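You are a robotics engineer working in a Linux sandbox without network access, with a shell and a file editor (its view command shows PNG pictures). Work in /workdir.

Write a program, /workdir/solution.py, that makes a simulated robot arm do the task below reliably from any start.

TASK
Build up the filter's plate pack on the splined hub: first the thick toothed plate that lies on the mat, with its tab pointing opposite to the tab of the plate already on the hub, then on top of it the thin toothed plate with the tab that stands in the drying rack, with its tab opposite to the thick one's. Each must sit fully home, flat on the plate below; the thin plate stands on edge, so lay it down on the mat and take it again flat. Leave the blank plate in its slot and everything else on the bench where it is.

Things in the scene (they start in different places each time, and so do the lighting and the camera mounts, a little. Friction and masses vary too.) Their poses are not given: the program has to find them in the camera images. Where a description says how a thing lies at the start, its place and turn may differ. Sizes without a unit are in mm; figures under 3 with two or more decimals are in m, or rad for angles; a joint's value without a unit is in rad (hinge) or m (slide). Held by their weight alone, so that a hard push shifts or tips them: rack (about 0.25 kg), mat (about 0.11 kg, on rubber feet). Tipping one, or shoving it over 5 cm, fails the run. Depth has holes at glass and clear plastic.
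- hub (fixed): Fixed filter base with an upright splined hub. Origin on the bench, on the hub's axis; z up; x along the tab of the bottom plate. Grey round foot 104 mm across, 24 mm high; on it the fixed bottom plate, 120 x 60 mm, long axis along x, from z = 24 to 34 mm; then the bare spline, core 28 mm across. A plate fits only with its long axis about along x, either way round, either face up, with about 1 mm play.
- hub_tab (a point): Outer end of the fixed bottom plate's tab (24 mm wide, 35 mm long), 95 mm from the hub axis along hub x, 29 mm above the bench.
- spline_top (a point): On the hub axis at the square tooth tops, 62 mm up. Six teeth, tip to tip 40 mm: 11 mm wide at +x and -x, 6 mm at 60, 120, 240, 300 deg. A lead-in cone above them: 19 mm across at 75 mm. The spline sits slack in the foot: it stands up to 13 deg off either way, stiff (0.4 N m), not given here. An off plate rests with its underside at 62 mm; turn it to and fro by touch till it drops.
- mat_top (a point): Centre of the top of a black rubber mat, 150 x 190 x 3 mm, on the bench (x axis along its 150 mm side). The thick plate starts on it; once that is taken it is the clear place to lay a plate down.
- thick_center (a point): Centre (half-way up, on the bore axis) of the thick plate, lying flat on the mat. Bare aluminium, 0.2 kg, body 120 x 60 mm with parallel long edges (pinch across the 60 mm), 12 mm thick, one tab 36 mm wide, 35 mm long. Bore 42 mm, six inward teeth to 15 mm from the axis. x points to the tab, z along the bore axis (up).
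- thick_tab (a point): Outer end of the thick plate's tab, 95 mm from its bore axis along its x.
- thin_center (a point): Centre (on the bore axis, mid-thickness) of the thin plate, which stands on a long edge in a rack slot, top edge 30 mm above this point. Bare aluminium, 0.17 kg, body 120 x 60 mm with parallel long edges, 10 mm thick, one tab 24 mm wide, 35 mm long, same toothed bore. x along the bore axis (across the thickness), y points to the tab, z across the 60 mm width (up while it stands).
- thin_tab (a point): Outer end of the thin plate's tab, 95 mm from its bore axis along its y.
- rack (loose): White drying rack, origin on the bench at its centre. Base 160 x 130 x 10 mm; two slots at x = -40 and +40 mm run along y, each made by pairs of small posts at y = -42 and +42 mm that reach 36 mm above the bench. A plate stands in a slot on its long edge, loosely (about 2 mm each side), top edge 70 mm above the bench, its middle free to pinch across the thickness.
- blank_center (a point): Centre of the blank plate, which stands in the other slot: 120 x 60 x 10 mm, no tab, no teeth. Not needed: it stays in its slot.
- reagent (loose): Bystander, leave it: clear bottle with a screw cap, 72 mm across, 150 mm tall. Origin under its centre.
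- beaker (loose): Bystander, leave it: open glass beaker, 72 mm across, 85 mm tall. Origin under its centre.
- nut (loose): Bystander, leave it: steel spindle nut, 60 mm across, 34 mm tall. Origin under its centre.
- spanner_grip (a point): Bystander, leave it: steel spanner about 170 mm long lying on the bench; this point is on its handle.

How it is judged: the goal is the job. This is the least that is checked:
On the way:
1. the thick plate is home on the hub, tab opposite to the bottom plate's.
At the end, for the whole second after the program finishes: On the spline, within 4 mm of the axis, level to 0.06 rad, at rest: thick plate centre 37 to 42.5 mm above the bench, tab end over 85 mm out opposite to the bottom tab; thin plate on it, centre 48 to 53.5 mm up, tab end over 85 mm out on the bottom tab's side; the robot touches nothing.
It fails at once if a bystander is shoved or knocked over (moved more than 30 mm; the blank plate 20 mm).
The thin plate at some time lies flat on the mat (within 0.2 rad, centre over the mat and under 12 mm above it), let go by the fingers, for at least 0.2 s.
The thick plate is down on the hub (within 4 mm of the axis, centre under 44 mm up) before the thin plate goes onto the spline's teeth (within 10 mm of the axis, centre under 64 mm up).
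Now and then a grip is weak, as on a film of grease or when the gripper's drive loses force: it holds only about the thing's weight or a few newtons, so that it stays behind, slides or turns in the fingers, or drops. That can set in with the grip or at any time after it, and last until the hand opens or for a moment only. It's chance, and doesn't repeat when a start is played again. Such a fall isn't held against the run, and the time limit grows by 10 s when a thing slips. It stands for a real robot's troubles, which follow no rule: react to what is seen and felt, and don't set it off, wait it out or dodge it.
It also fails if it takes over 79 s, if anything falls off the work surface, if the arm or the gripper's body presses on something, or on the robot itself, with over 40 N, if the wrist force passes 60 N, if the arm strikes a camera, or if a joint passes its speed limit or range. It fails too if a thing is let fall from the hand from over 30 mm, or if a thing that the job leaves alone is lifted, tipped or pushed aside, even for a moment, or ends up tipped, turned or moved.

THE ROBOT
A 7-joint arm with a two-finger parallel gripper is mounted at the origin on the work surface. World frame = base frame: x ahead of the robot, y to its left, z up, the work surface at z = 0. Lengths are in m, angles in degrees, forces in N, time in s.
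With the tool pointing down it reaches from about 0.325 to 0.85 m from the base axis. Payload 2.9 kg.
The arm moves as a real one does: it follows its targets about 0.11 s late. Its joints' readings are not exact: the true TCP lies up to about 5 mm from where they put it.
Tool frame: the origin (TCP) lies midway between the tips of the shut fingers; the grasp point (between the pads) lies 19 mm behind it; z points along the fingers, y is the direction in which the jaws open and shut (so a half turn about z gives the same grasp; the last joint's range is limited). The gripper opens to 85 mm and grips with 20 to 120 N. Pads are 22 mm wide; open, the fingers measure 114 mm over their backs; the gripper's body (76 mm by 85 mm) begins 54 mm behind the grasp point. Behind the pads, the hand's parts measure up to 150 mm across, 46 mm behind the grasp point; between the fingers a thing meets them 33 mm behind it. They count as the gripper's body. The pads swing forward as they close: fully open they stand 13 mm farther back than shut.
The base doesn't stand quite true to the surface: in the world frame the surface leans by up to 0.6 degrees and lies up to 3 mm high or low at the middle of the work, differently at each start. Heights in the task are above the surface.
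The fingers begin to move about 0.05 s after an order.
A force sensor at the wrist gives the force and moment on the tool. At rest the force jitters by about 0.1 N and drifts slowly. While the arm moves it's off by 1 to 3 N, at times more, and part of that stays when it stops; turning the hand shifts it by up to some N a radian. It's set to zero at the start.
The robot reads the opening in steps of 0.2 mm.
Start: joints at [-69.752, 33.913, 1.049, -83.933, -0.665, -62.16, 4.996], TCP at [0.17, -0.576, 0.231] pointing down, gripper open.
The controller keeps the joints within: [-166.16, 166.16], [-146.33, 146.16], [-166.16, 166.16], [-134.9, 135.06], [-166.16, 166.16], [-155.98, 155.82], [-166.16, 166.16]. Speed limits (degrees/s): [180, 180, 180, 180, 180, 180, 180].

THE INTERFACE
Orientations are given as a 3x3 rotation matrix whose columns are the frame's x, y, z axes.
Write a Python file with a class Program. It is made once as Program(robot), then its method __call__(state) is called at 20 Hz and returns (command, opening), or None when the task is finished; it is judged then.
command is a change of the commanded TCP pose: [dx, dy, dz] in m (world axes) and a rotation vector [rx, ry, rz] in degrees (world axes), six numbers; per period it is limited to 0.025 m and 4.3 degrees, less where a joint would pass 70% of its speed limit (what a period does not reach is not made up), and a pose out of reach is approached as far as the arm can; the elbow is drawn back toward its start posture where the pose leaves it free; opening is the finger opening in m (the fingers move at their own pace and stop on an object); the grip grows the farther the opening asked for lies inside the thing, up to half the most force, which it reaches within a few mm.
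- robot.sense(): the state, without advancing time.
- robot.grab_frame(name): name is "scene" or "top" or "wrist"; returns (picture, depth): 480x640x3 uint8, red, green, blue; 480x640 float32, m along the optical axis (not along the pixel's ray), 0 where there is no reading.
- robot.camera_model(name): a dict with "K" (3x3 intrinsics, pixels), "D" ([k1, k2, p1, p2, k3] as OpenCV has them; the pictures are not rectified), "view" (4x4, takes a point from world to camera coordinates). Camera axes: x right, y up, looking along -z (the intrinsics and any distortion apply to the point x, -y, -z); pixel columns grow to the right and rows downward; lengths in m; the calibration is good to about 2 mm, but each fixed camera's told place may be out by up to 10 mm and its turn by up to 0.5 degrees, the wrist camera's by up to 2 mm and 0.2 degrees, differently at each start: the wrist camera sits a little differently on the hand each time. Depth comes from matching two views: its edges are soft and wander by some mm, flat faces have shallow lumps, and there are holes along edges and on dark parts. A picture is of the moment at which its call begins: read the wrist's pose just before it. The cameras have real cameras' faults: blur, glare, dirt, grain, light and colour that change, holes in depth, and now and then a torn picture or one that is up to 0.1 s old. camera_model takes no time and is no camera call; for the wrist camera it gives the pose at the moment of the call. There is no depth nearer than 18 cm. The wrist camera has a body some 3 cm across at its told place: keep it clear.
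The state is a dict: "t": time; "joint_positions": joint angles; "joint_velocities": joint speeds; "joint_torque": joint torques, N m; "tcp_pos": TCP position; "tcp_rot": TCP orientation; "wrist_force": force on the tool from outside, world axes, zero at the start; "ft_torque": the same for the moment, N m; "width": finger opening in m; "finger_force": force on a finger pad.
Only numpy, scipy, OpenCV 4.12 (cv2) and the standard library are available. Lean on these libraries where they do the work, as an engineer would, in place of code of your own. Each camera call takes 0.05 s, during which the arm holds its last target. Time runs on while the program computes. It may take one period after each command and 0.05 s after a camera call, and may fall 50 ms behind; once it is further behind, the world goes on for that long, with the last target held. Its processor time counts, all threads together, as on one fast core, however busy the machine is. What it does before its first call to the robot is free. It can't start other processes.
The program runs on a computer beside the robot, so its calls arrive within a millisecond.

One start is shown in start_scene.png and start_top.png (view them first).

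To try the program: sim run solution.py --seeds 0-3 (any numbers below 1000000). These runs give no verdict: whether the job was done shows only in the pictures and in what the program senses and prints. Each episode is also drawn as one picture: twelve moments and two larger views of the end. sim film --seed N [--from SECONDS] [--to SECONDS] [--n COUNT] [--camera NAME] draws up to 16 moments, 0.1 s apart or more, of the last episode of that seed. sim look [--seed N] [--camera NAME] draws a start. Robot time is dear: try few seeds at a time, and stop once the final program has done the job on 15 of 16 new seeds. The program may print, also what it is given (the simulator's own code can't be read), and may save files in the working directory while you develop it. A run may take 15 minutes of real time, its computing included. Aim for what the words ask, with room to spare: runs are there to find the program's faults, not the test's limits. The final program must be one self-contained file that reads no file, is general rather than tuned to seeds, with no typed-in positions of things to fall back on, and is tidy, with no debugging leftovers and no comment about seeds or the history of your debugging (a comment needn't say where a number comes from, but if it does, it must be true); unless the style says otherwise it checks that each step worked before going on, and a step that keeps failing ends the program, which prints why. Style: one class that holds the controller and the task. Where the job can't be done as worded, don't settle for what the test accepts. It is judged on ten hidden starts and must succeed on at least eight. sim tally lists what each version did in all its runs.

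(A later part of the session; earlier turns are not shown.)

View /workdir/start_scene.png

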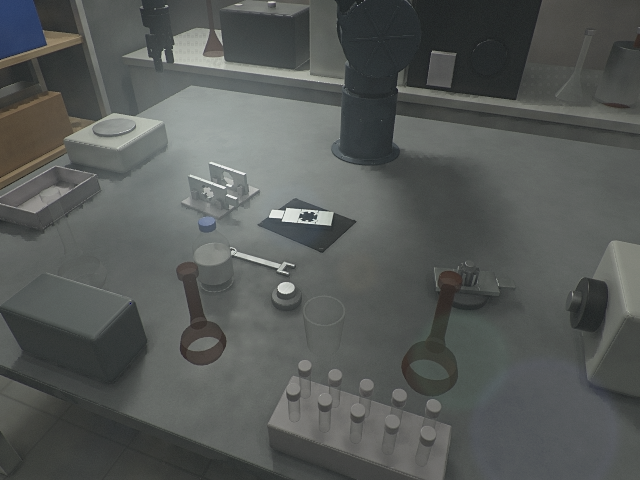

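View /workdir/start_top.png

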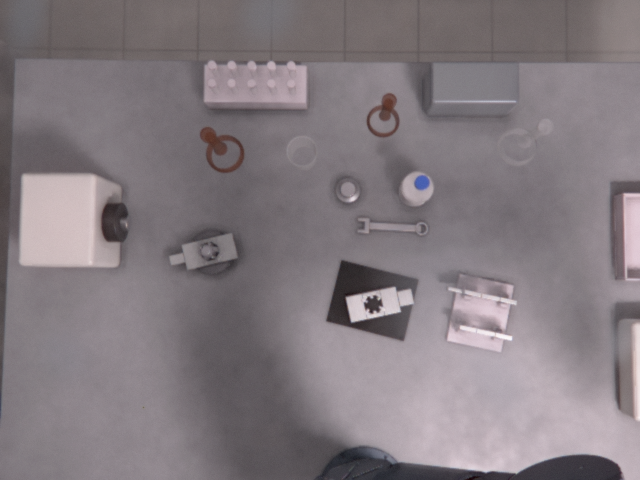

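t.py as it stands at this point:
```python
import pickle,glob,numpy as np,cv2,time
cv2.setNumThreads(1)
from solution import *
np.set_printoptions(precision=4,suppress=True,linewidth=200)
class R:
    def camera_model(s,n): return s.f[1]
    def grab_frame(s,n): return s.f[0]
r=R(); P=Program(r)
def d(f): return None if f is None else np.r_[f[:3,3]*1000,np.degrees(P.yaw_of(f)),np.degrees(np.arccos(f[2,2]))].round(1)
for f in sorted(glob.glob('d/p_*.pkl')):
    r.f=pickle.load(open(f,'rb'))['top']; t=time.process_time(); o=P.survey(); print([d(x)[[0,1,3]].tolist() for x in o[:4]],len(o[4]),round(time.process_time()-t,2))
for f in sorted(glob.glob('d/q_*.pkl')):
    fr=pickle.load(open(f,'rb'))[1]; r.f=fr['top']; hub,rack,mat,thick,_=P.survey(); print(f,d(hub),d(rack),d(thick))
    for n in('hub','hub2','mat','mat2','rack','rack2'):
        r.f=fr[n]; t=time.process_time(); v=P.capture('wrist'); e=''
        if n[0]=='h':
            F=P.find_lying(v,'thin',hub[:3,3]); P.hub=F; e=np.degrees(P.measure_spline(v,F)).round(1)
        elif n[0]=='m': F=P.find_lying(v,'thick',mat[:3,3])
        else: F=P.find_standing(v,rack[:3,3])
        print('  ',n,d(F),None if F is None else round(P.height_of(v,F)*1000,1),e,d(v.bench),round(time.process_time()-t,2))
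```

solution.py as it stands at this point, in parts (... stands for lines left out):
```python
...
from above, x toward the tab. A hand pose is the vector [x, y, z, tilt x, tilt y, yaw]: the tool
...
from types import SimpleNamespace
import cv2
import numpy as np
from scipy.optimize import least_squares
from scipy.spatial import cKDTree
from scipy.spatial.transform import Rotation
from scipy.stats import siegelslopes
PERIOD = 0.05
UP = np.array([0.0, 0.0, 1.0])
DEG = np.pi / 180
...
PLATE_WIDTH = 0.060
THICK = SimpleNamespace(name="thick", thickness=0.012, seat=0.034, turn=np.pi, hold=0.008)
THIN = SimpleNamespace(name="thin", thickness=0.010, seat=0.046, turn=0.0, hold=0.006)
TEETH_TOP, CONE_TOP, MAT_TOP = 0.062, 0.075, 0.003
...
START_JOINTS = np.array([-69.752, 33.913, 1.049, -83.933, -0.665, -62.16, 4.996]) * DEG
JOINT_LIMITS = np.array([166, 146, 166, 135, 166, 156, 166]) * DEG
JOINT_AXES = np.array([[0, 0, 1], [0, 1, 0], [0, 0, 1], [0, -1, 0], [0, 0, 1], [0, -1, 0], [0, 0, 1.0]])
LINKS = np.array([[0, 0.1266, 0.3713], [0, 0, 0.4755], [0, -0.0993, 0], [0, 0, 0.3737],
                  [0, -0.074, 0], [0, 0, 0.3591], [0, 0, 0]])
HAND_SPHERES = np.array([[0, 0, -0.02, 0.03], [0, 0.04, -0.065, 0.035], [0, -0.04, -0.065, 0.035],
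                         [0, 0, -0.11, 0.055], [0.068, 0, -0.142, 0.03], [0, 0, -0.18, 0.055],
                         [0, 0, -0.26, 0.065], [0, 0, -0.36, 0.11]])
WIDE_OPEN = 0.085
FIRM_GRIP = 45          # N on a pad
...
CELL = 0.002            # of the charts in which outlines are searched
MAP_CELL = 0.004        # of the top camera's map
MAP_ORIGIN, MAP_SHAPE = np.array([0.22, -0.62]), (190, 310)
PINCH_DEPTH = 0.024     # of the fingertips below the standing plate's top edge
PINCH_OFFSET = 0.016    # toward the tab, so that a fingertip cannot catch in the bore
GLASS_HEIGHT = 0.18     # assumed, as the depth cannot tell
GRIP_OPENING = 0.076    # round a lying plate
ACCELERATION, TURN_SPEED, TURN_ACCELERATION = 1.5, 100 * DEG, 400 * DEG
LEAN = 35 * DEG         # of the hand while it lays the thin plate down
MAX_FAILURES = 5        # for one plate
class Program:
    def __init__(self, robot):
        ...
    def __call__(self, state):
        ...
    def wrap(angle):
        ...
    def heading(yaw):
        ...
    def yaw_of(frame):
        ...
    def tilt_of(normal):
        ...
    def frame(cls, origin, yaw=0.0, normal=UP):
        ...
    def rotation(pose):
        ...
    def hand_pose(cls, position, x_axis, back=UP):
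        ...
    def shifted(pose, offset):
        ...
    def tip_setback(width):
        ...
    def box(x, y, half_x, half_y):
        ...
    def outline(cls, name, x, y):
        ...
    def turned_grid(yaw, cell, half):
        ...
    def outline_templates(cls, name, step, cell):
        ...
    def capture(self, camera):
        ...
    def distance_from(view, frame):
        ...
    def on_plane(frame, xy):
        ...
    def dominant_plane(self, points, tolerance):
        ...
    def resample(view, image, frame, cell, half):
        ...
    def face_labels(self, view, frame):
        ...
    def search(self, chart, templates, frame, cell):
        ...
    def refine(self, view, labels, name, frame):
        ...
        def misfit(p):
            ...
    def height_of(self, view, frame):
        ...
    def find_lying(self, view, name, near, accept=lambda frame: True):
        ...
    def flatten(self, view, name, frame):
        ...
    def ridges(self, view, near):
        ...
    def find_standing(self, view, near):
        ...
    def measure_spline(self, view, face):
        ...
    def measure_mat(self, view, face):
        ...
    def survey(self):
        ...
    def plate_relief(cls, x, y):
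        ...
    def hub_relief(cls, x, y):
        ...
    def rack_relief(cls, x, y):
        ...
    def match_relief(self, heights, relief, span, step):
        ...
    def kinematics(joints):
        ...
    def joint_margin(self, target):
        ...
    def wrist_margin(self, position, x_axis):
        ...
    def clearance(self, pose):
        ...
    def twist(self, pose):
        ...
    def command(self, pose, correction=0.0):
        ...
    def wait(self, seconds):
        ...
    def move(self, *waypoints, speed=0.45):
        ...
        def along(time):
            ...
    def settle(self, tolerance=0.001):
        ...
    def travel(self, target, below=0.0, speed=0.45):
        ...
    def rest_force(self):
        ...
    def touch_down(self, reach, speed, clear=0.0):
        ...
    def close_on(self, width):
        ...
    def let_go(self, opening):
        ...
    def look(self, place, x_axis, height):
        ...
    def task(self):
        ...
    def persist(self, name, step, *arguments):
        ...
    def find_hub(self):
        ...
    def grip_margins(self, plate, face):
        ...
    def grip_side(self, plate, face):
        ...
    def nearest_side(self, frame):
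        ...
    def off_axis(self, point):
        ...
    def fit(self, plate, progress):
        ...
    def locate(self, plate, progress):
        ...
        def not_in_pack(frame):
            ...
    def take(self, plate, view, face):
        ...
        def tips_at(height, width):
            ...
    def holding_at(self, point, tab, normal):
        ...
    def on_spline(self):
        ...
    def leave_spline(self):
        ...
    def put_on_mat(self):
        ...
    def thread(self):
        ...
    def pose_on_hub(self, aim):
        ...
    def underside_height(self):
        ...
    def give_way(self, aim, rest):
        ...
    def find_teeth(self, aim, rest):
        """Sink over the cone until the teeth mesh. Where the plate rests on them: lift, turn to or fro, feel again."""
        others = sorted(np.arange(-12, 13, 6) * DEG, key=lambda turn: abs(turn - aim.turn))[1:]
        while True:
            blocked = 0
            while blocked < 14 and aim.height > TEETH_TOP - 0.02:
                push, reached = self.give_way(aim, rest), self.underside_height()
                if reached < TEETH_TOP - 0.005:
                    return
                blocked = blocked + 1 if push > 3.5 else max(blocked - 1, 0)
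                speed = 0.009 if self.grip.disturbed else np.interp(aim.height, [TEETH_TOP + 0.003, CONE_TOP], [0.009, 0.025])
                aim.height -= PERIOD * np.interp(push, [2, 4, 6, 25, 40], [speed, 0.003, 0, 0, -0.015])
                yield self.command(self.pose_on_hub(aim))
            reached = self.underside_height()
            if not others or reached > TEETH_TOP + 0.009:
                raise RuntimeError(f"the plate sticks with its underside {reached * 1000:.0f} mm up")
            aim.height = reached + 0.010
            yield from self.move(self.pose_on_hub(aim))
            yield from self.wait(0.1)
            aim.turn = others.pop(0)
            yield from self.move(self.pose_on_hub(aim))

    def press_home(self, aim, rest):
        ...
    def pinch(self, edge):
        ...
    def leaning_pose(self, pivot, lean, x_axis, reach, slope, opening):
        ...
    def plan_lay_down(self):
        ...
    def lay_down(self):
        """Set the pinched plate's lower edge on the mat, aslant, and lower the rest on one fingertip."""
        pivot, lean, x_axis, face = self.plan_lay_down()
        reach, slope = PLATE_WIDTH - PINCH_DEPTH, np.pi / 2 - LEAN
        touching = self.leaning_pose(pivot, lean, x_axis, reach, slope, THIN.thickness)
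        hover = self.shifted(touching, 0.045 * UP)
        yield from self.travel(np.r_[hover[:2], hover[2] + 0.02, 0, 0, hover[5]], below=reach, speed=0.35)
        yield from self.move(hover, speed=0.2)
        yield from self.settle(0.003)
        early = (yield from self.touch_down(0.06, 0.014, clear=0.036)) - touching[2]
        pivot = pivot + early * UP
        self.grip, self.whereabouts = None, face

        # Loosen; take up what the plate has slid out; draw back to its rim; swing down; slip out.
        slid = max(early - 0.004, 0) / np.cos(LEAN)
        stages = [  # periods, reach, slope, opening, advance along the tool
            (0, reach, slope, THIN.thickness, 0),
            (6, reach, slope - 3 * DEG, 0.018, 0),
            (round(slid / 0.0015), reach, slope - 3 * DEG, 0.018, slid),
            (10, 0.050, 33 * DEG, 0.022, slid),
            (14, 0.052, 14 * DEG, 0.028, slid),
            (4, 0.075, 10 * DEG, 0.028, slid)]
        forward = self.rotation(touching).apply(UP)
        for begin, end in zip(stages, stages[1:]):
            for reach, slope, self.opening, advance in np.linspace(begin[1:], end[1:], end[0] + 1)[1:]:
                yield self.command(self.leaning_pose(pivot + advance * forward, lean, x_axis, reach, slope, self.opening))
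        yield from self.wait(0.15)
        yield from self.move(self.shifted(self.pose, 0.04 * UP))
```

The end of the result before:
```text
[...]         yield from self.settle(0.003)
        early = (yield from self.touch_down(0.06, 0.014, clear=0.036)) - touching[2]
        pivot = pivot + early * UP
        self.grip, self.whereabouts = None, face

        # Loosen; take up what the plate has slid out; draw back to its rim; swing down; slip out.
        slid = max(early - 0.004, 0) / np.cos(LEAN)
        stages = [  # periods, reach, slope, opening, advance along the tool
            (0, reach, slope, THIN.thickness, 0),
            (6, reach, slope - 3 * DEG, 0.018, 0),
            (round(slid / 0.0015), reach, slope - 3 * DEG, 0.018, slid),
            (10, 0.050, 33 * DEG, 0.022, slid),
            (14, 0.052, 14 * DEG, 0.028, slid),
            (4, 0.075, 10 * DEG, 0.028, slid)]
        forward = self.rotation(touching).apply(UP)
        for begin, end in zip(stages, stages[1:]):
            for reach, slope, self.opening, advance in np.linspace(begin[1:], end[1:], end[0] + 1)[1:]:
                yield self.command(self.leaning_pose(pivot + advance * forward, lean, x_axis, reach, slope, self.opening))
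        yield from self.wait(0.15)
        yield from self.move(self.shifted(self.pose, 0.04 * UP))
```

```bash
cd /workdir; sed -n 278,700p solution.py
```

```text
    def flatten(self, view, name, frame):
        """Lay the frame on the points well inside the face, away from the depth's soft edges."""
        x, y, z = cv2.transform(view.points[::2, ::2], np.linalg.inv(frame)[:3])[view.valid[::2, ::2]].T
        inner = (self.outline(name, x, y) < -0.004) & (np.hypot(x, y) > 0.027) & (abs(z) < 0.003)
        slope_x, slope_y, lift = np.linalg.lstsq(np.c_[x, y, np.ones_like(x)][inner], z[inner], rcond=None)[0]
        normal = np.array([-slope_x, -slope_y, 1.0])
        return frame @ self.frame(lift * UP, normal=normal / np.linalg.norm(normal))

    def ridges(self, view, near):
        """For each long, high thing around near: a frame on its crest, x along it."""
        high = view.valid & (view.height > 0.045) & (view.height < 0.11)
        _, regions, stats, _ = cv2.connectedComponentsWithStats(np.uint8(high))
        for region in np.flatnonzero(stats[1:, cv2.CC_STAT_AREA] > 500) + 1:
            points = np.float64(view.points[regions == region])
            centre = points.mean(axis=0)
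            axis = np.linalg.svd((points - centre)[:, :2], full_matrices=False)[2][0]
            along = (points - centre)[:, :2] @ axis
            if np.linalg.norm(centre[:2] - near[:2]) > 0.2 or np.ptp(along) < 0.08:
                continue
            bins = np.round(along / 0.005)
            places = np.unique(bins)
            slope, level = siegelslopes([np.percentile(points[bins == place, 2], 80) for place in places], places * 0.005)
            normal = np.r_[-slope * axis, 1] / np.hypot(slope, 1)
            yield self.frame(np.r_[centre[:2], level], np.arctan2(axis[1], axis[0]), normal)

    def find_standing(self, view, near):
        """The frame of the top edge of the standing plate that has a tab, in the rack or out of it, or None."""
        for ridge in self.ridges(view, near):
            labels = self.face_labels(view, ridge)
            score, frame = self.search(self.resample(view, labels, ridge, CELL, 80), self.templates["edge"], ridge, CELL)
            frame, wrong = self.refine(view, labels, "edge", frame)
            if score < 0.45 or wrong > 0.08:
                continue
            points = cv2.transform(view.points, np.linalg.inv(frame)[:3])[view.valid]
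            x, y, z = points.T
            tab = points[(self.box(abs(x) - 0.080, y, 0.015, 0.014) < 0) & (abs(z + 0.0175) < 0.003)]
            if len(tab) > 60:
                top = np.median(z[(self.outline("edge", x, y) < -0.002) & (abs(z) < 0.005)])
                end, aside, drop = np.median(tab, axis=0)
                back = np.array([0, -aside if abs(aside) > 0.002 else 0, -drop])
                return frame @ self.frame(top * UP, 0 if end > 0 else np.pi, back / np.linalg.norm(back))
        return None

    def measure_spline(self, view, face):
        """The spline's yaw against the hub's, from the teeth over a plate face centred on the hub."""
        normal = view.bench[:3, 2]
        frame = self.frame(face[:3, 3] + (TEETH_TOP - self.height_of(view, face)) * normal, self.yaw_of(self.hub), normal)
        labels = np.sign(self.distance_from(view, frame) + 0.003) * view.valid
        chart = self.resample(view, labels, frame, 0.0007, 34)
        turns = np.arange(-16, 17, 2) * DEG
        scores = [-(np.sign(self.outline("spline", *self.turned_grid(turn, 0.0007, 34))) * chart).sum() for turn in turns]
        teeth, _ = self.refine(view, labels, "spline", frame @ self.frame(np.zeros(3), turns[np.argmax(scores)]))
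        return np.clip(self.wrap(self.yaw_of(teeth) - self.yaw_of(self.hub)), -14 * DEG, 14 * DEG)

    def measure_mat(self, view, face):
        """Find the mat under a plate's face by its step above the bench, and clear it of obstacles."""
        top = self.frame(self.on_plane(view.bench, face[:3, 3]) + MAT_TOP * UP)
        labels = np.sign(view.height - MAT_TOP / 2) * (view.valid & (view.height < 0.02))
        score, mat = self.search(self.resample(view, labels, top, MAP_CELL, 52), self.templates["mat"], top, MAP_CELL)
        if score < 0.4:
            raise RuntimeError("the wrist camera does not show the mat")
        self.mat = mat
        x, y = ((self.obstacles.data - mat[:3, 3]) @ mat[:3, :2]).T
        self.obstacles = cKDTree(self.obstacles.data[self.outline("mat", x, y) > 0.008], balanced_tree=False)

    def survey(self):
        """Rough frames of the hub, the rack and the thick plate, and the obstacles, from the top camera."""
        view = self.capture("top")
        cells = np.int32(np.floor((view.points[..., :2] - MAP_ORIGIN) / MAP_CELL + 0.5))
        used = view.valid & (cells >= 0).all(axis=2) & (cells < MAP_SHAPE).all(axis=2) & (abs(view.height - 0.14) < 0.17)
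        index = np.ravel_multi_index(cells[used].T, MAP_SHAPE)
        count, total = (np.bincount(index, weights, np.prod(MAP_SHAPE)).reshape(MAP_SHAPE)
                        for weights in (None, view.height[used]))
        heights = np.float32(total / np.maximum(count, 1))
        heights = np.where(count > 0, heights, cv2.medianBlur(heights, 5))
        hub = self.match_relief(heights, self.hub_relief, 360, 10)
        rack = self.match_relief(heights, self.rack_relief, 180, 6)
        thick = self.match_relief(heights, self.plate_relief, 360, 10) @ self.frame((MAT_TOP + THICK.thickness) * UP)

        # Obstacles are columns of points. Glass shows only as holes in the depth and is taken to be tall.
        solid = np.c_[np.argwhere(heights > 0.02) * MAP_CELL + MAP_ORIGIN, heights[heights > 0.02]][::2]
        holes = cv2.morphologyEx(np.uint8(~view.valid), cv2.MORPH_OPEN, np.ones((3, 3), np.uint8)) > 0
        rays = view.directions(holes)[::3]
        glass = view.eye - rays * view.eye[2] / rays[:, 2:] + GLASS_HEIGHT * UP
        for thing, radius in ((thick, 0.11), (rack, 0.13), (hub, 0.115)):
            glass = glass[np.linalg.norm(glass[:, :2] - thing[:2, 3], axis=1) > radius]
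        tops = np.vstack([solid, glass])
        tops = tops[tops[:, 0] > 0.25]
        return hub, rack, thick, np.vstack([tops * [1, 1, share] for share in (0.25, 0.5, 0.75, 1)])

    @classmethod
    def plate_relief(cls, x, y):
        """The thick plate on the mat."""
        distance = cls.outline("thick", x, y)
        return MAT_TOP + THICK.thickness * ((distance < 0) & (np.hypot(x, y) > 0.018)), distance < 0.02

    @classmethod
    def hub_relief(cls, x, y):
        radius = np.hypot(x, y)
        height = np.select([radius < 0.011, radius < 0.018, cls.outline("thin", x, y) < 0, radius < 0.052],
                           [CONE_TOP, TEETH_TOP, THICK.seat, 0.024])
        return height, (radius < 0.07) | (cls.box(x, y, 0.11, 0.04) < 0)

    @classmethod
    def rack_relief(cls, x, y):
        """With x along the slots."""
        height = np.select([cls.box(x, abs(y) - 0.04, 0.06, 0.006) < 0, cls.box(x, y, 0.065, 0.08) < 0], [0.07, 0.01])
        return height, cls.box(x, y, 0.075, 0.09) < 0

    def match_relief(self, heights, relief, span, step):
        """The frame on the bench at which a relief fits the height map best."""
        half, matches = 28, []
        for yaw in np.arange(0, span, step) * DEG:
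            height, mask = relief(*self.turned_grid(yaw, MAP_CELL, half))
            height = cv2.GaussianBlur(np.float32(height), (0, 0), 1)
            error, _, corner, _ = cv2.minMaxLoc(cv2.matchTemplate(heights, height, cv2.TM_SQDIFF, mask=np.float32(mask)))
            matches.append((error / (height ** 2 * mask).sum(), corner[::-1], yaw))
        error, corner, yaw = min(matches)
        if error > 0.45:
            raise RuntimeError("the top camera does not show the hub, the rack and the thick plate")
        return self.frame(np.r_[MAP_ORIGIN + np.add(corner, half) * MAP_CELL, 0], yaw)

    # ---------------------------------------------------------------- the arm

    @staticmethod
    def kinematics(joints):
        """The TCP's position and rotation, and the Jacobian."""
        position, rotation, origins, axes = np.zeros(3), np.eye(3), [], []
        for turn, axis, link in zip(Rotation.from_rotvec(JOINT_AXES * joints[:, None]).as_matrix(), JOINT_AXES, LINKS):
            origins.append(position)
            axes.append(rotation @ axis)
            rotation = rotation @ turn
            position = position + rotation @ link
        return position, rotation * [-1, -1, 1], np.c_[np.cross(axes, position - origins), axes].T

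    def joint_margin(self, target):
        """The least room left to a joint limit, or to the wrist's singularity, on the way to a pose."""
        joints, margin = self.state["joint_positions"] * DEG, np.inf
        for share in np.r_[np.linspace(0.1, 1, 10), 1]:
            pose = self.pose + share * (target - self.pose)
            position, rotation, jacobian = self.kinematics(joints)
            turn = Rotation.from_matrix(self.rotation(pose).as_matrix() @ rotation.T).as_rotvec()
            joints = joints + np.linalg.pinv(jacobian) @ np.r_[pose[:3] - position, turn]
            margin = min(margin, (JOINT_LIMITS - abs(joints)).min(), -joints[5])
        return margin

    def wrist_margin(self, position, x_axis):
        """About how far the last joint stays from its limit with the hand pointing down."""
        turn = self.wrap(np.arctan2(position[1], position[0]) - np.arctan2(x_axis[1], x_axis[0]) + 7 * DEG)
        return JOINT_LIMITS[6] - abs(turn)

    def clearance(self, pose):
        """The gap between the hand, taken as spheres, and the nearest obstacle."""
        centres = pose[:3] + self.rotation(pose).apply(HAND_SPHERES[:, :3])
        return (self.obstacles.query(centres)[0] - HAND_SPHERES[:, 3]).min()

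    def twist(self, pose):
        return np.r_[pose[:3] - self.pose[:3], (self.rotation(pose) * self.rotation(self.pose).inv()).as_rotvec()]

    def command(self, pose, correction=0.0):
        """One period's command, leading to pose. A plate that has left the fingers ends the step."""
        if self.grip is not None:
            self.whereabouts = self.frame(self.state["tcp_pos"] * [1, 1, 0], self.pose[5])
            self.grip.disturbed |= self.state["finger_force"] < FIRM_GRIP
            if self.state["width"] < self.grip.width - 0.004 and self.state["finger_force"] < 10:
                self.grip = None
                raise RuntimeError("the plate slipped out of the fingers")
        twist = self.twist(pose) + correction
        self.pose = pose
        return np.r_[twist[:3], twist[3:] / DEG]

    def wait(self, seconds):
        for _ in range(round(seconds / PERIOD)):
            yield self.command(self.pose)

    def move(self, *waypoints, speed=0.45):
        """Run smoothly through waypoints: each leg sets off before the last one has ended.

        The clock is slowed where a command would be cut short. Meeting resistance backs off and ends the step.
        """
        origin = self.pose
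        legs = np.diff([origin, *waypoints], axis=0)
        lengths, angles = np.linalg.norm(legs[:, :3], axis=1), np.linalg.norm(legs[:, 3:], axis=1)
        durations = np.max([1.5 * lengths / speed, np.sqrt(6 * lengths / ACCELERATION),
                            1.5 * angles / TURN_SPEED, np.sqrt(6 * angles / TURN_ACCELERATION)], axis=0) + PERIOD
        starts = np.r_[0, np.cumsum(durations[:-1] - 0.35 * np.minimum(durations[:-1], durations[1:]))]

        def along(time):
            share = np.clip((time - starts) / durations, 0, 1)
            return origin + (share ** 2 * (3 - 2 * share)) @ legs

        clock = 0.0
        while clock < starts[-1] + durations[-1]:
            twist = self.twist(along(clock + PERIOD))
            joint_steps = np.linalg.pinv(self.kinematics(self.state["joint_positions"] * DEG)[2]) @ twist
            clock += PERIOD / max(1, np.linalg.norm(twist[:3]) / 0.023, np.linalg.norm(twist[3:]) / (4.1 * DEG),
                                  abs(joint_steps).max() / (110 * DEG * PERIOD))
            yield self.command(along(clock))
            force = self.state["wrist_force"]
            if force @ twist[:3] < -15 * np.linalg.norm(twist[:3]):
                away = self.state["tcp_pos"] + 0.008 * force / np.linalg.norm(force)
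                for _ in range(6):
                    yield self.command(self.shifted(self.pose, (away - self.pose[:3]).clip(-0.013, 0.013)))
                raise RuntimeError("the hand ran into something")

    def settle(self, tolerance=0.001):
        """Wait for the arm, whose joints stick for a moment at a reversal. A lasting offset is made up."""
        yield from self.wait(0.1)
        for period in range(60):
            error = np.r_[self.pose[:3] - self.state["tcp_pos"],
                          (self.rotation(self.pose) * Rotation.from_matrix(self.state["tcp_rot"]).inv()).as_rotvec()]
            miss = max(np.linalg.norm(error[:3]), 0.1 * np.linalg.norm(error[3:]))
            if miss < (tolerance if period < 12 else max(tolerance, 0.0025)):
                return
            free = np.linalg.norm(self.state["wrist_force"]) < 6
            yield self.command(self.pose, error.clip(-0.012, 0.012) if period in (22, 40) and free else 0.0)
        raise RuntimeError("the arm does not reach its target")

    def travel(self, target, below=0.0, speed=0.45):
        """Go to a pose, over or round whatever stands on the way. What is carried hangs down by below."""
        middle = (self.pose + target) / 2
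        radius = np.linalg.norm(middle[:2])
        near = np.linalg.norm(target[:2] - self.pose[:2]) < 0.06
        least = min(0.36, np.linalg.norm(self.pose[:2]), np.linalg.norm(target[:2])) - 0.015
        routes = []
        for bow in (0.0,) if near else (0.0, -0.04, -0.08, 0.05, 0.1, 0.2):
            via = np.r_[middle[:2] * (1 + bow / radius), middle[2:]]
            track = np.vstack([np.linspace(self.pose, via, 9), np.linspace(via, target, 9)])[:, :2]
            passed = cKDTree(track).query(self.obstacles.data[:, :2], distance_upper_bound=0.105)[0] < np.inf
            height = min(self.obstacles.data[passed, 2].max(initial=0.025) + below + 0.022, 0.25)
            cost = height + 0.5 * abs(bow) + 10 * max(least - np.linalg.norm(track, axis=1).min(), 0)
            routes.append((cost, height, [via] if bow else []))
            if cost < 0.105 + below:
                break
        _, height, vias = min(routes, key=lambda route: route[0])
        if near:
            height = min(height, max(self.pose[2], target[2]))
        waypoints = [self.pose] * int(self.pose[2] < height - 0.002) + vias + [target]
        waypoints = [self.shifted(pose, max(height - pose[2], 0) * UP) for pose in waypoints]
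        yield from self.move(*waypoints, *[target] * int(target[2] < height), speed=speed)

    def rest_force(self):
        """Wait a moment and return the mean wrist force."""
        samples = []
        for _ in range(3):
            yield self.command(self.pose)
            samples.append(self.state["wrist_force"])
        return np.mean(samples, axis=0)

    def touch_down(self, reach, speed, clear=0.0):
        """Sink until something pushes back, and return the TCP's height there.

        The first stretch, clear, is passed faster unless the held plate may have moved in the fingers.
        """
        rest = (yield from self.rest_force())[2]
        top = self.pose[2]
        while self.state["wrist_force"][2] - rest < 2.5:
            if top - self.pose[2] > reach:
                raise RuntimeError("nothing was felt where the surface should be")
            hurry = top - self.pose[2] < clear and not self.grip.disturbed
            yield self.command(self.shifted(self.pose, -(0.045 if hurry else speed) * PERIOD * UP))
        height = self.state["tcp_pos"][2]
        yield self.command(np.r_[self.pose[:2], height, self.pose[3:]])
        return height

    def close_on(self, width):
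        """Close the fingers on a plate of this width. Returns the opening and the TCP at which they met it."""
        while self.opening > width - 0.010:
            self.opening = max(self.opening - 0.004, 0.0)
            yield self.command(self.pose)
        position = self.state["tcp_pos"]
        # The pads swing forward as they squeeze: give way to that.
        yield self.command(self.shifted(self.pose, 0.006 * UP))
        yield from self.wait(0.25)
        if abs(self.state["width"] - width) > 0.004:
            raise RuntimeError(f"the fingers closed to {self.state['width'] * 1000:.0f} mm, not on the plate")
        if self.state["finger_force"] < FIRM_GRIP:
            raise RuntimeError("the grip is weak")
        return self.state["width"], position

    def let_go(self, opening):
        self.grip = None
        self.opening = max(self.opening, self.state["width"] - 0.003)
        while self.opening < opening:
            self.opening = min(self.opening + 0.005, opening)
            yield self.command(self.pose)
        yield from self.wait(0.15)

    def look(self, place, x_axis, height):
        """A wrist view from above place, with the TCP at height and the fingers out of the way."""
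        self.opening = WIDE_OPEN
        yield from self.travel(self.hand_pose(np.r_[place[:2], height] - (0.01 + 0.16 * height) * x_axis, x_axis))
        yield from self.wait(0.4)
        return self.capture("wrist")

    # ---------------------------------------------------------------- the task

    def task(self):
        position, rotation, _ = self.kinematics(START_JOINTS)
        self.pose = self.hand_pose(position, rotation[:, 0], -rotation[:, 2])
        try:
            rack, thick = yield from self.persist("finding the hub", self.find_hub)
            for plate, place in ((THICK, thick), (THIN, rack)):
                self.whereabouts = place
                # on_mat: it has lain there; unsure: the last thing done to it did not run to its end.
                progress = SimpleNamespace(on_mat=plate is THICK, in_rack=plate is THIN, unsure=False)
                yield from self.persist(f"fitting the {plate.name} plate", self.fit, plate, progress)
            print("Both plates are home.")
        except RuntimeError as error:
            print(f"Stopped: {error}")

    def persist(self, name, step, *arguments):
        """Run a step again until it works or has failed too often."""
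        for _ in range(MAX_FAILURES):
            try:
                return (yield from step(*arguments))
            except RuntimeError as error:
                reason = error
                print(f"{self.state['t']:.1f} s, {name}: {reason}")
                yield np.zeros(6)
        raise RuntimeError(f"{name} failed {MAX_FAILURES} times, last because {reason}")

    def find_hub(self):
        """Survey the bench once and measure the hub. Returns the rack's and the thick plate's rough frames.

        The hub is seen twice, a quarter turn apart: what turns with the hand is the camera's own error.
        """
        if self.layout is None:
            self.layout = self.survey()
        hub, rack, thick, obstacles = self.layout
        self.hub, self.obstacles = hub, cKDTree(obstacles, balanced_tree=False)
        self.camera_error = np.zeros(3)
        along = -self.grip_side(THICK, thick) * hub[:3, 0]
        across = max(hub[:3, 1], -hub[:3, 1], key=lambda x_axis: self.wrist_margin(hub[:3, 3], x_axis))
        seen, rotations = [], []
        for x_axis in (across, along):
            view = yield from self.look(hub[:3, 3], x_axis, 0.135)
            # The bottom plate has the thin plate's outline.
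            face = self.find_lying(view, "thin", hub[:3, 3],
                                   lambda frame: abs(self.height_of(view, frame) - THICK.seat) < 0.004)
            if face is None:
                raise RuntimeError("the wrist camera does not show the hub")
            seen.append(face[:2, 3])
            rotations.append(self.state["tcp_rot"][:, :2])
        error = np.linalg.solve((rotations[1] - rotations[0])[:2], seen[1] - seen[0])
        if np.linalg.norm(error) > 0.007:
            raise RuntimeError("the two views of the hub disagree")
        normal = view.bench[:3, 2]
        self.camera_error[:2] = error
        self.hub = self.frame(face[:3, 3] - rotations[1] @ error - THICK.seat * normal, self.yaw_of(face), normal)
        self.spline_turn = self.measure_spline(view, face)

        # The hub also tells how far the top camera's map is out.
        correction = self.frame((self.hub[:3, 3] - hub[:3, 3]) * [1, 1, 0])
        self.obstacles = cKDTree(obstacles + correction[:3, 3], balanced_tree=False)
        return correction @ rack, correction @ thick

    def grip_margins(self, plate, face):
        """For the tool's x toward and against the tab: the wrist's room, at the plate and on the hub."""
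        tab = self.heading(self.yaw_of(self.hub) + plate.turn)
        return {side: min(self.wrist_margin(face[:3, 3], side * face[:3, 0]),
                          self.wrist_margin(self.hub[:3, 3], side * tab) - 10 * DEG) for side in (1, -1)}

    def grip_side(self, plate, face):
        """The way round to take a lying plate: the nearer one, unless the wrist would run short of room."""
        margins = self.grip_margins(plate, face)
        return max(margins, key=lambda side: min(margins[side], 25 * DEG)
                   - 0.02 * abs(self.hand_pose(face[:3, 3], side * face[:3, 0])[5] - self.pose[5]))

    def nearest_side(self, frame):
        """The same choice for the frame alone, without thought of the hub."""
        return max((1, -1), key=lambda side: min(self.wrist_margin(frame[:3, 3], side * frame[:3, 0]), 25 * DEG)
                   - 0.02 * abs(self.hand_pose(frame[:3, 3], side * frame[:3, 0])[5] - self.pose[5]))

    def off_axis(self, point):
        """A point's distance from the hub's axis."""
        return np.linalg.norm(np.linalg.solve(self.hub, np.r_[point, 1])[:2])

    def fit(self, plate, progress):
        """Look where the plate is and do what that calls for, until it is seen to be home."""
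        if self.grip is not None:
            yield from self.put_on_mat()
        for _ in range(6):
            view, face, standing = yield from self.locate(plate, progress)
            progress.in_rack, progress.unsure = standing, True
            if self.mat is None:
                self.measure_mat(view, face)
            level = face[:3, 2] @ view.bench[:3, 2] > np.cos(0.04)
            height = self.height_of(view, face)
            on_hub = not standing and self.off_axis(face[:3, 3]) < 0.008
            if on_hub and level and abs(height - plate.seat - plate.thickness) < 0.0015:
                if abs(self.wrap(self.yaw_of(face) - self.yaw_of(self.hub) - plate.turn)) < 6 * DEG:
                    self.spline_turn = self.measure_spline(view, face)
                    return
            x, y = np.linalg.solve(self.mat, face[:, 3])[:2]
            progress.on_mat |= not standing and height < 0.018 and self.outline("mat", x, y) < -0.015
            if standing:
                yield from self.pinch(face)
                progress.in_rack = False
                yield from self.lay_down()
            else:
                yield from self.take(plate, view, face)
                yield from (self.thread() if progress.on_mat else self.put_on_mat())
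            progress.unsure = False
        raise RuntimeError("the plate is still not home")

    def locate(self, plate, progress):
        """Find the plate near its whereabouts. Returns the view, its frame, and whether it stands on edge."""
        def not_in_pack(frame):
            """Tells the plate from those that belong under it on the hub."""
            return (self.off_axis(frame[:3, 3]) > 0.04 or frame[2, 2] < 0.99
                    or self.height_of(view, frame) > plate.seat + 0.004)

        if self.state["tcp_pos"][2] < 0.09 and progress.unsure:
            yield from self.let_go(min(self.state["width"] + 0.014, WIDE_OPEN))
            yield from self.move(self.shifted(self.pose, self.rotation(self.pose).apply([0, 0, -0.06])))
        guess = self.whereabouts
        rough = progress.unsure or progress.in_rack
        x_axis = self.heading(self.yaw_of(guess)) * (self.nearest_side(guess) if rough else self.grip_side(plate, guess))
        first = 0.24 if progress.unsure else 0.21 if rough else guess[2, 3] + 0.09
        for offset, height in ((0, first), (0.07, 0.26), (-0.07, 0.26), (0, 0.32)):
            place = guess[:3, 3] + offset * x_axis
            view = yield from self.look(place, x_axis, height)
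```

```bash
cd /workdir; cp solution.py prev.py; cat > t.py <<'EOF'
s=open('solution.py').read()
def r(a,b):
    global s
    assert s.count(a)==1,a
    s=s.replace(a,b)
r("""            slope, level = siegelslopes([np.percentile(points[bins == place, 2], 80) for place in places], places * 0.005)
""","""            crest = [np.percentile(points[bins == place, 2], 80) for place in places]
            slope, level = siegelslopes(crest, places * 0.005)
""")
r("""            score, frame = self.search(self.resample(view, labels, ridge, CELL, 80), self.templates["edge"], ridge, CELL)
""","""            chart = self.resample(view, labels, ridge, CELL, 80)
            score, frame = self.search(chart, self.templates["edge"], ridge, CELL)
""")
r("""        frame = self.frame(face[:3, 3] + (TEETH_TOP - self.height_of(view, face)) * normal, self.yaw_of(self.hub), normal)
""","""        top = face[:3, 3] + (TEETH_TOP - self.height_of(view, face)) * normal
        frame = self.frame(top, self.yaw_of(self.hub), normal)
""")
r("""        scores = [-(np.sign(self.outline("spline", *self.turned_grid(turn, 0.0007, 34))) * chart).sum() for turn in turns]
""","""        scores = [-(np.sign(self.outline("spline", *self.turned_grid(turn, 0.0007, 34))) * chart).sum()
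                  for turn in turns]
""")
r("""        used = view.valid & (cells >= 0).all(axis=2) & (cells < MAP_SHAPE).all(axis=2) & (abs(view.height - 0.14) < 0.17)
""","""        used = view.valid & ((cells >= 0) & (cells < MAP_SHAPE)).all(axis=2) & (abs(view.height - 0.14) < 0.17)
""")
r("""            error, _, corner, _ = cv2.minMaxLoc(cv2.matchTemplate(heights, height, cv2.TM_SQDIFF, mask=np.float32(mask)))
""","""            errors = cv2.matchTemplate(heights, height, cv2.TM_SQDIFF, mask=np.float32(mask))
            error, _, corner, _ = cv2.minMaxLoc(errors)
""")
r("""        x_axis = self.heading(self.yaw_of(guess)) * (self.nearest_side(guess) if rough else self.grip_side(plate, guess))
""","""        side = self.nearest_side(guess) if rough else self.grip_side(plate, guess)
        x_axis = side * self.heading(self.yaw_of(guess))
""")
r("""                speed = 0.009 if self.grip.disturbed else np.interp(aim.height, [TEETH_TOP + 0.003, CONE_TOP], [0.009, 0.025])
""","""                fastest = 0.009 if self.grip.disturbed else 0.025
                speed = np.interp(aim.height, [TEETH_TOP + 0.003, CONE_TOP], [0.009, fastest])
""")
r("""                yield self.command(self.leaning_pose(pivot + advance * forward, lean, x_axis, reach, slope, self.opening))
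""","""                pose = self.leaning_pose(pivot + advance * forward, lean, x_axis, reach, slope, self.opening)
                yield self.command(pose)
""")
open('solution.py','w').write(s)
EOF
python3 t.py; awk 'length>120' solution.py; python3 -m pyflakes solution.py 2>&1 | head; sim run solution.py --seeds 100-103
```

```text
seed 100: ran (46.73 s, 0.93 s of it while the program computed)
  peaks (forces smoothed over 0.04 s; joint_speed as a share of its limit): {'wrist_N': 13.68, 'joint_speed': 0.53}
  printed:
    Both plates are home.
seed 101: ran (51.62 s, 0.82 s of it while the program computed)
  peaks (forces smoothed over 0.04 s; joint_speed as a share of its limit): {'wrist_N': 14.24, 'joint_speed': 0.62}
  printed:
    Both plates are home.
seed 102: ran (44.5 s, 0.9 s of it while the program computed)
  peaks (forces smoothed over 0.04 s; joint_speed as a share of its limit): {'wrist_N': 24.79, 'joint_speed': 0.48}
  printed:
    Both plates are home.
seed 103: ran (47.5 s, 0.95 s of it while the program computed)
  peaks (forces smoothed over 0.04 s; joint_speed as a share of its limit): {'wrist_N': 16.65, 'joint_speed': 0.51}
  printed:
    Both plates are home.
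seed 100 drawn, picture: /workdir/pics/film_74_100.png
seed 101 drawn, picture: /workdir/pics/film_74_101.png
seed 102 drawn, picture: /workdir/pics/film_74_102.png
seed 103 drawn, picture: /workdir/pics/film_74_103.png
4 run
```

View /workdir/pics/film_74_100.png

View /workdir/pics/film_74_101.png

View /workdir/pics/film_74_102.png

View /workdir/pics/film_74_103.png

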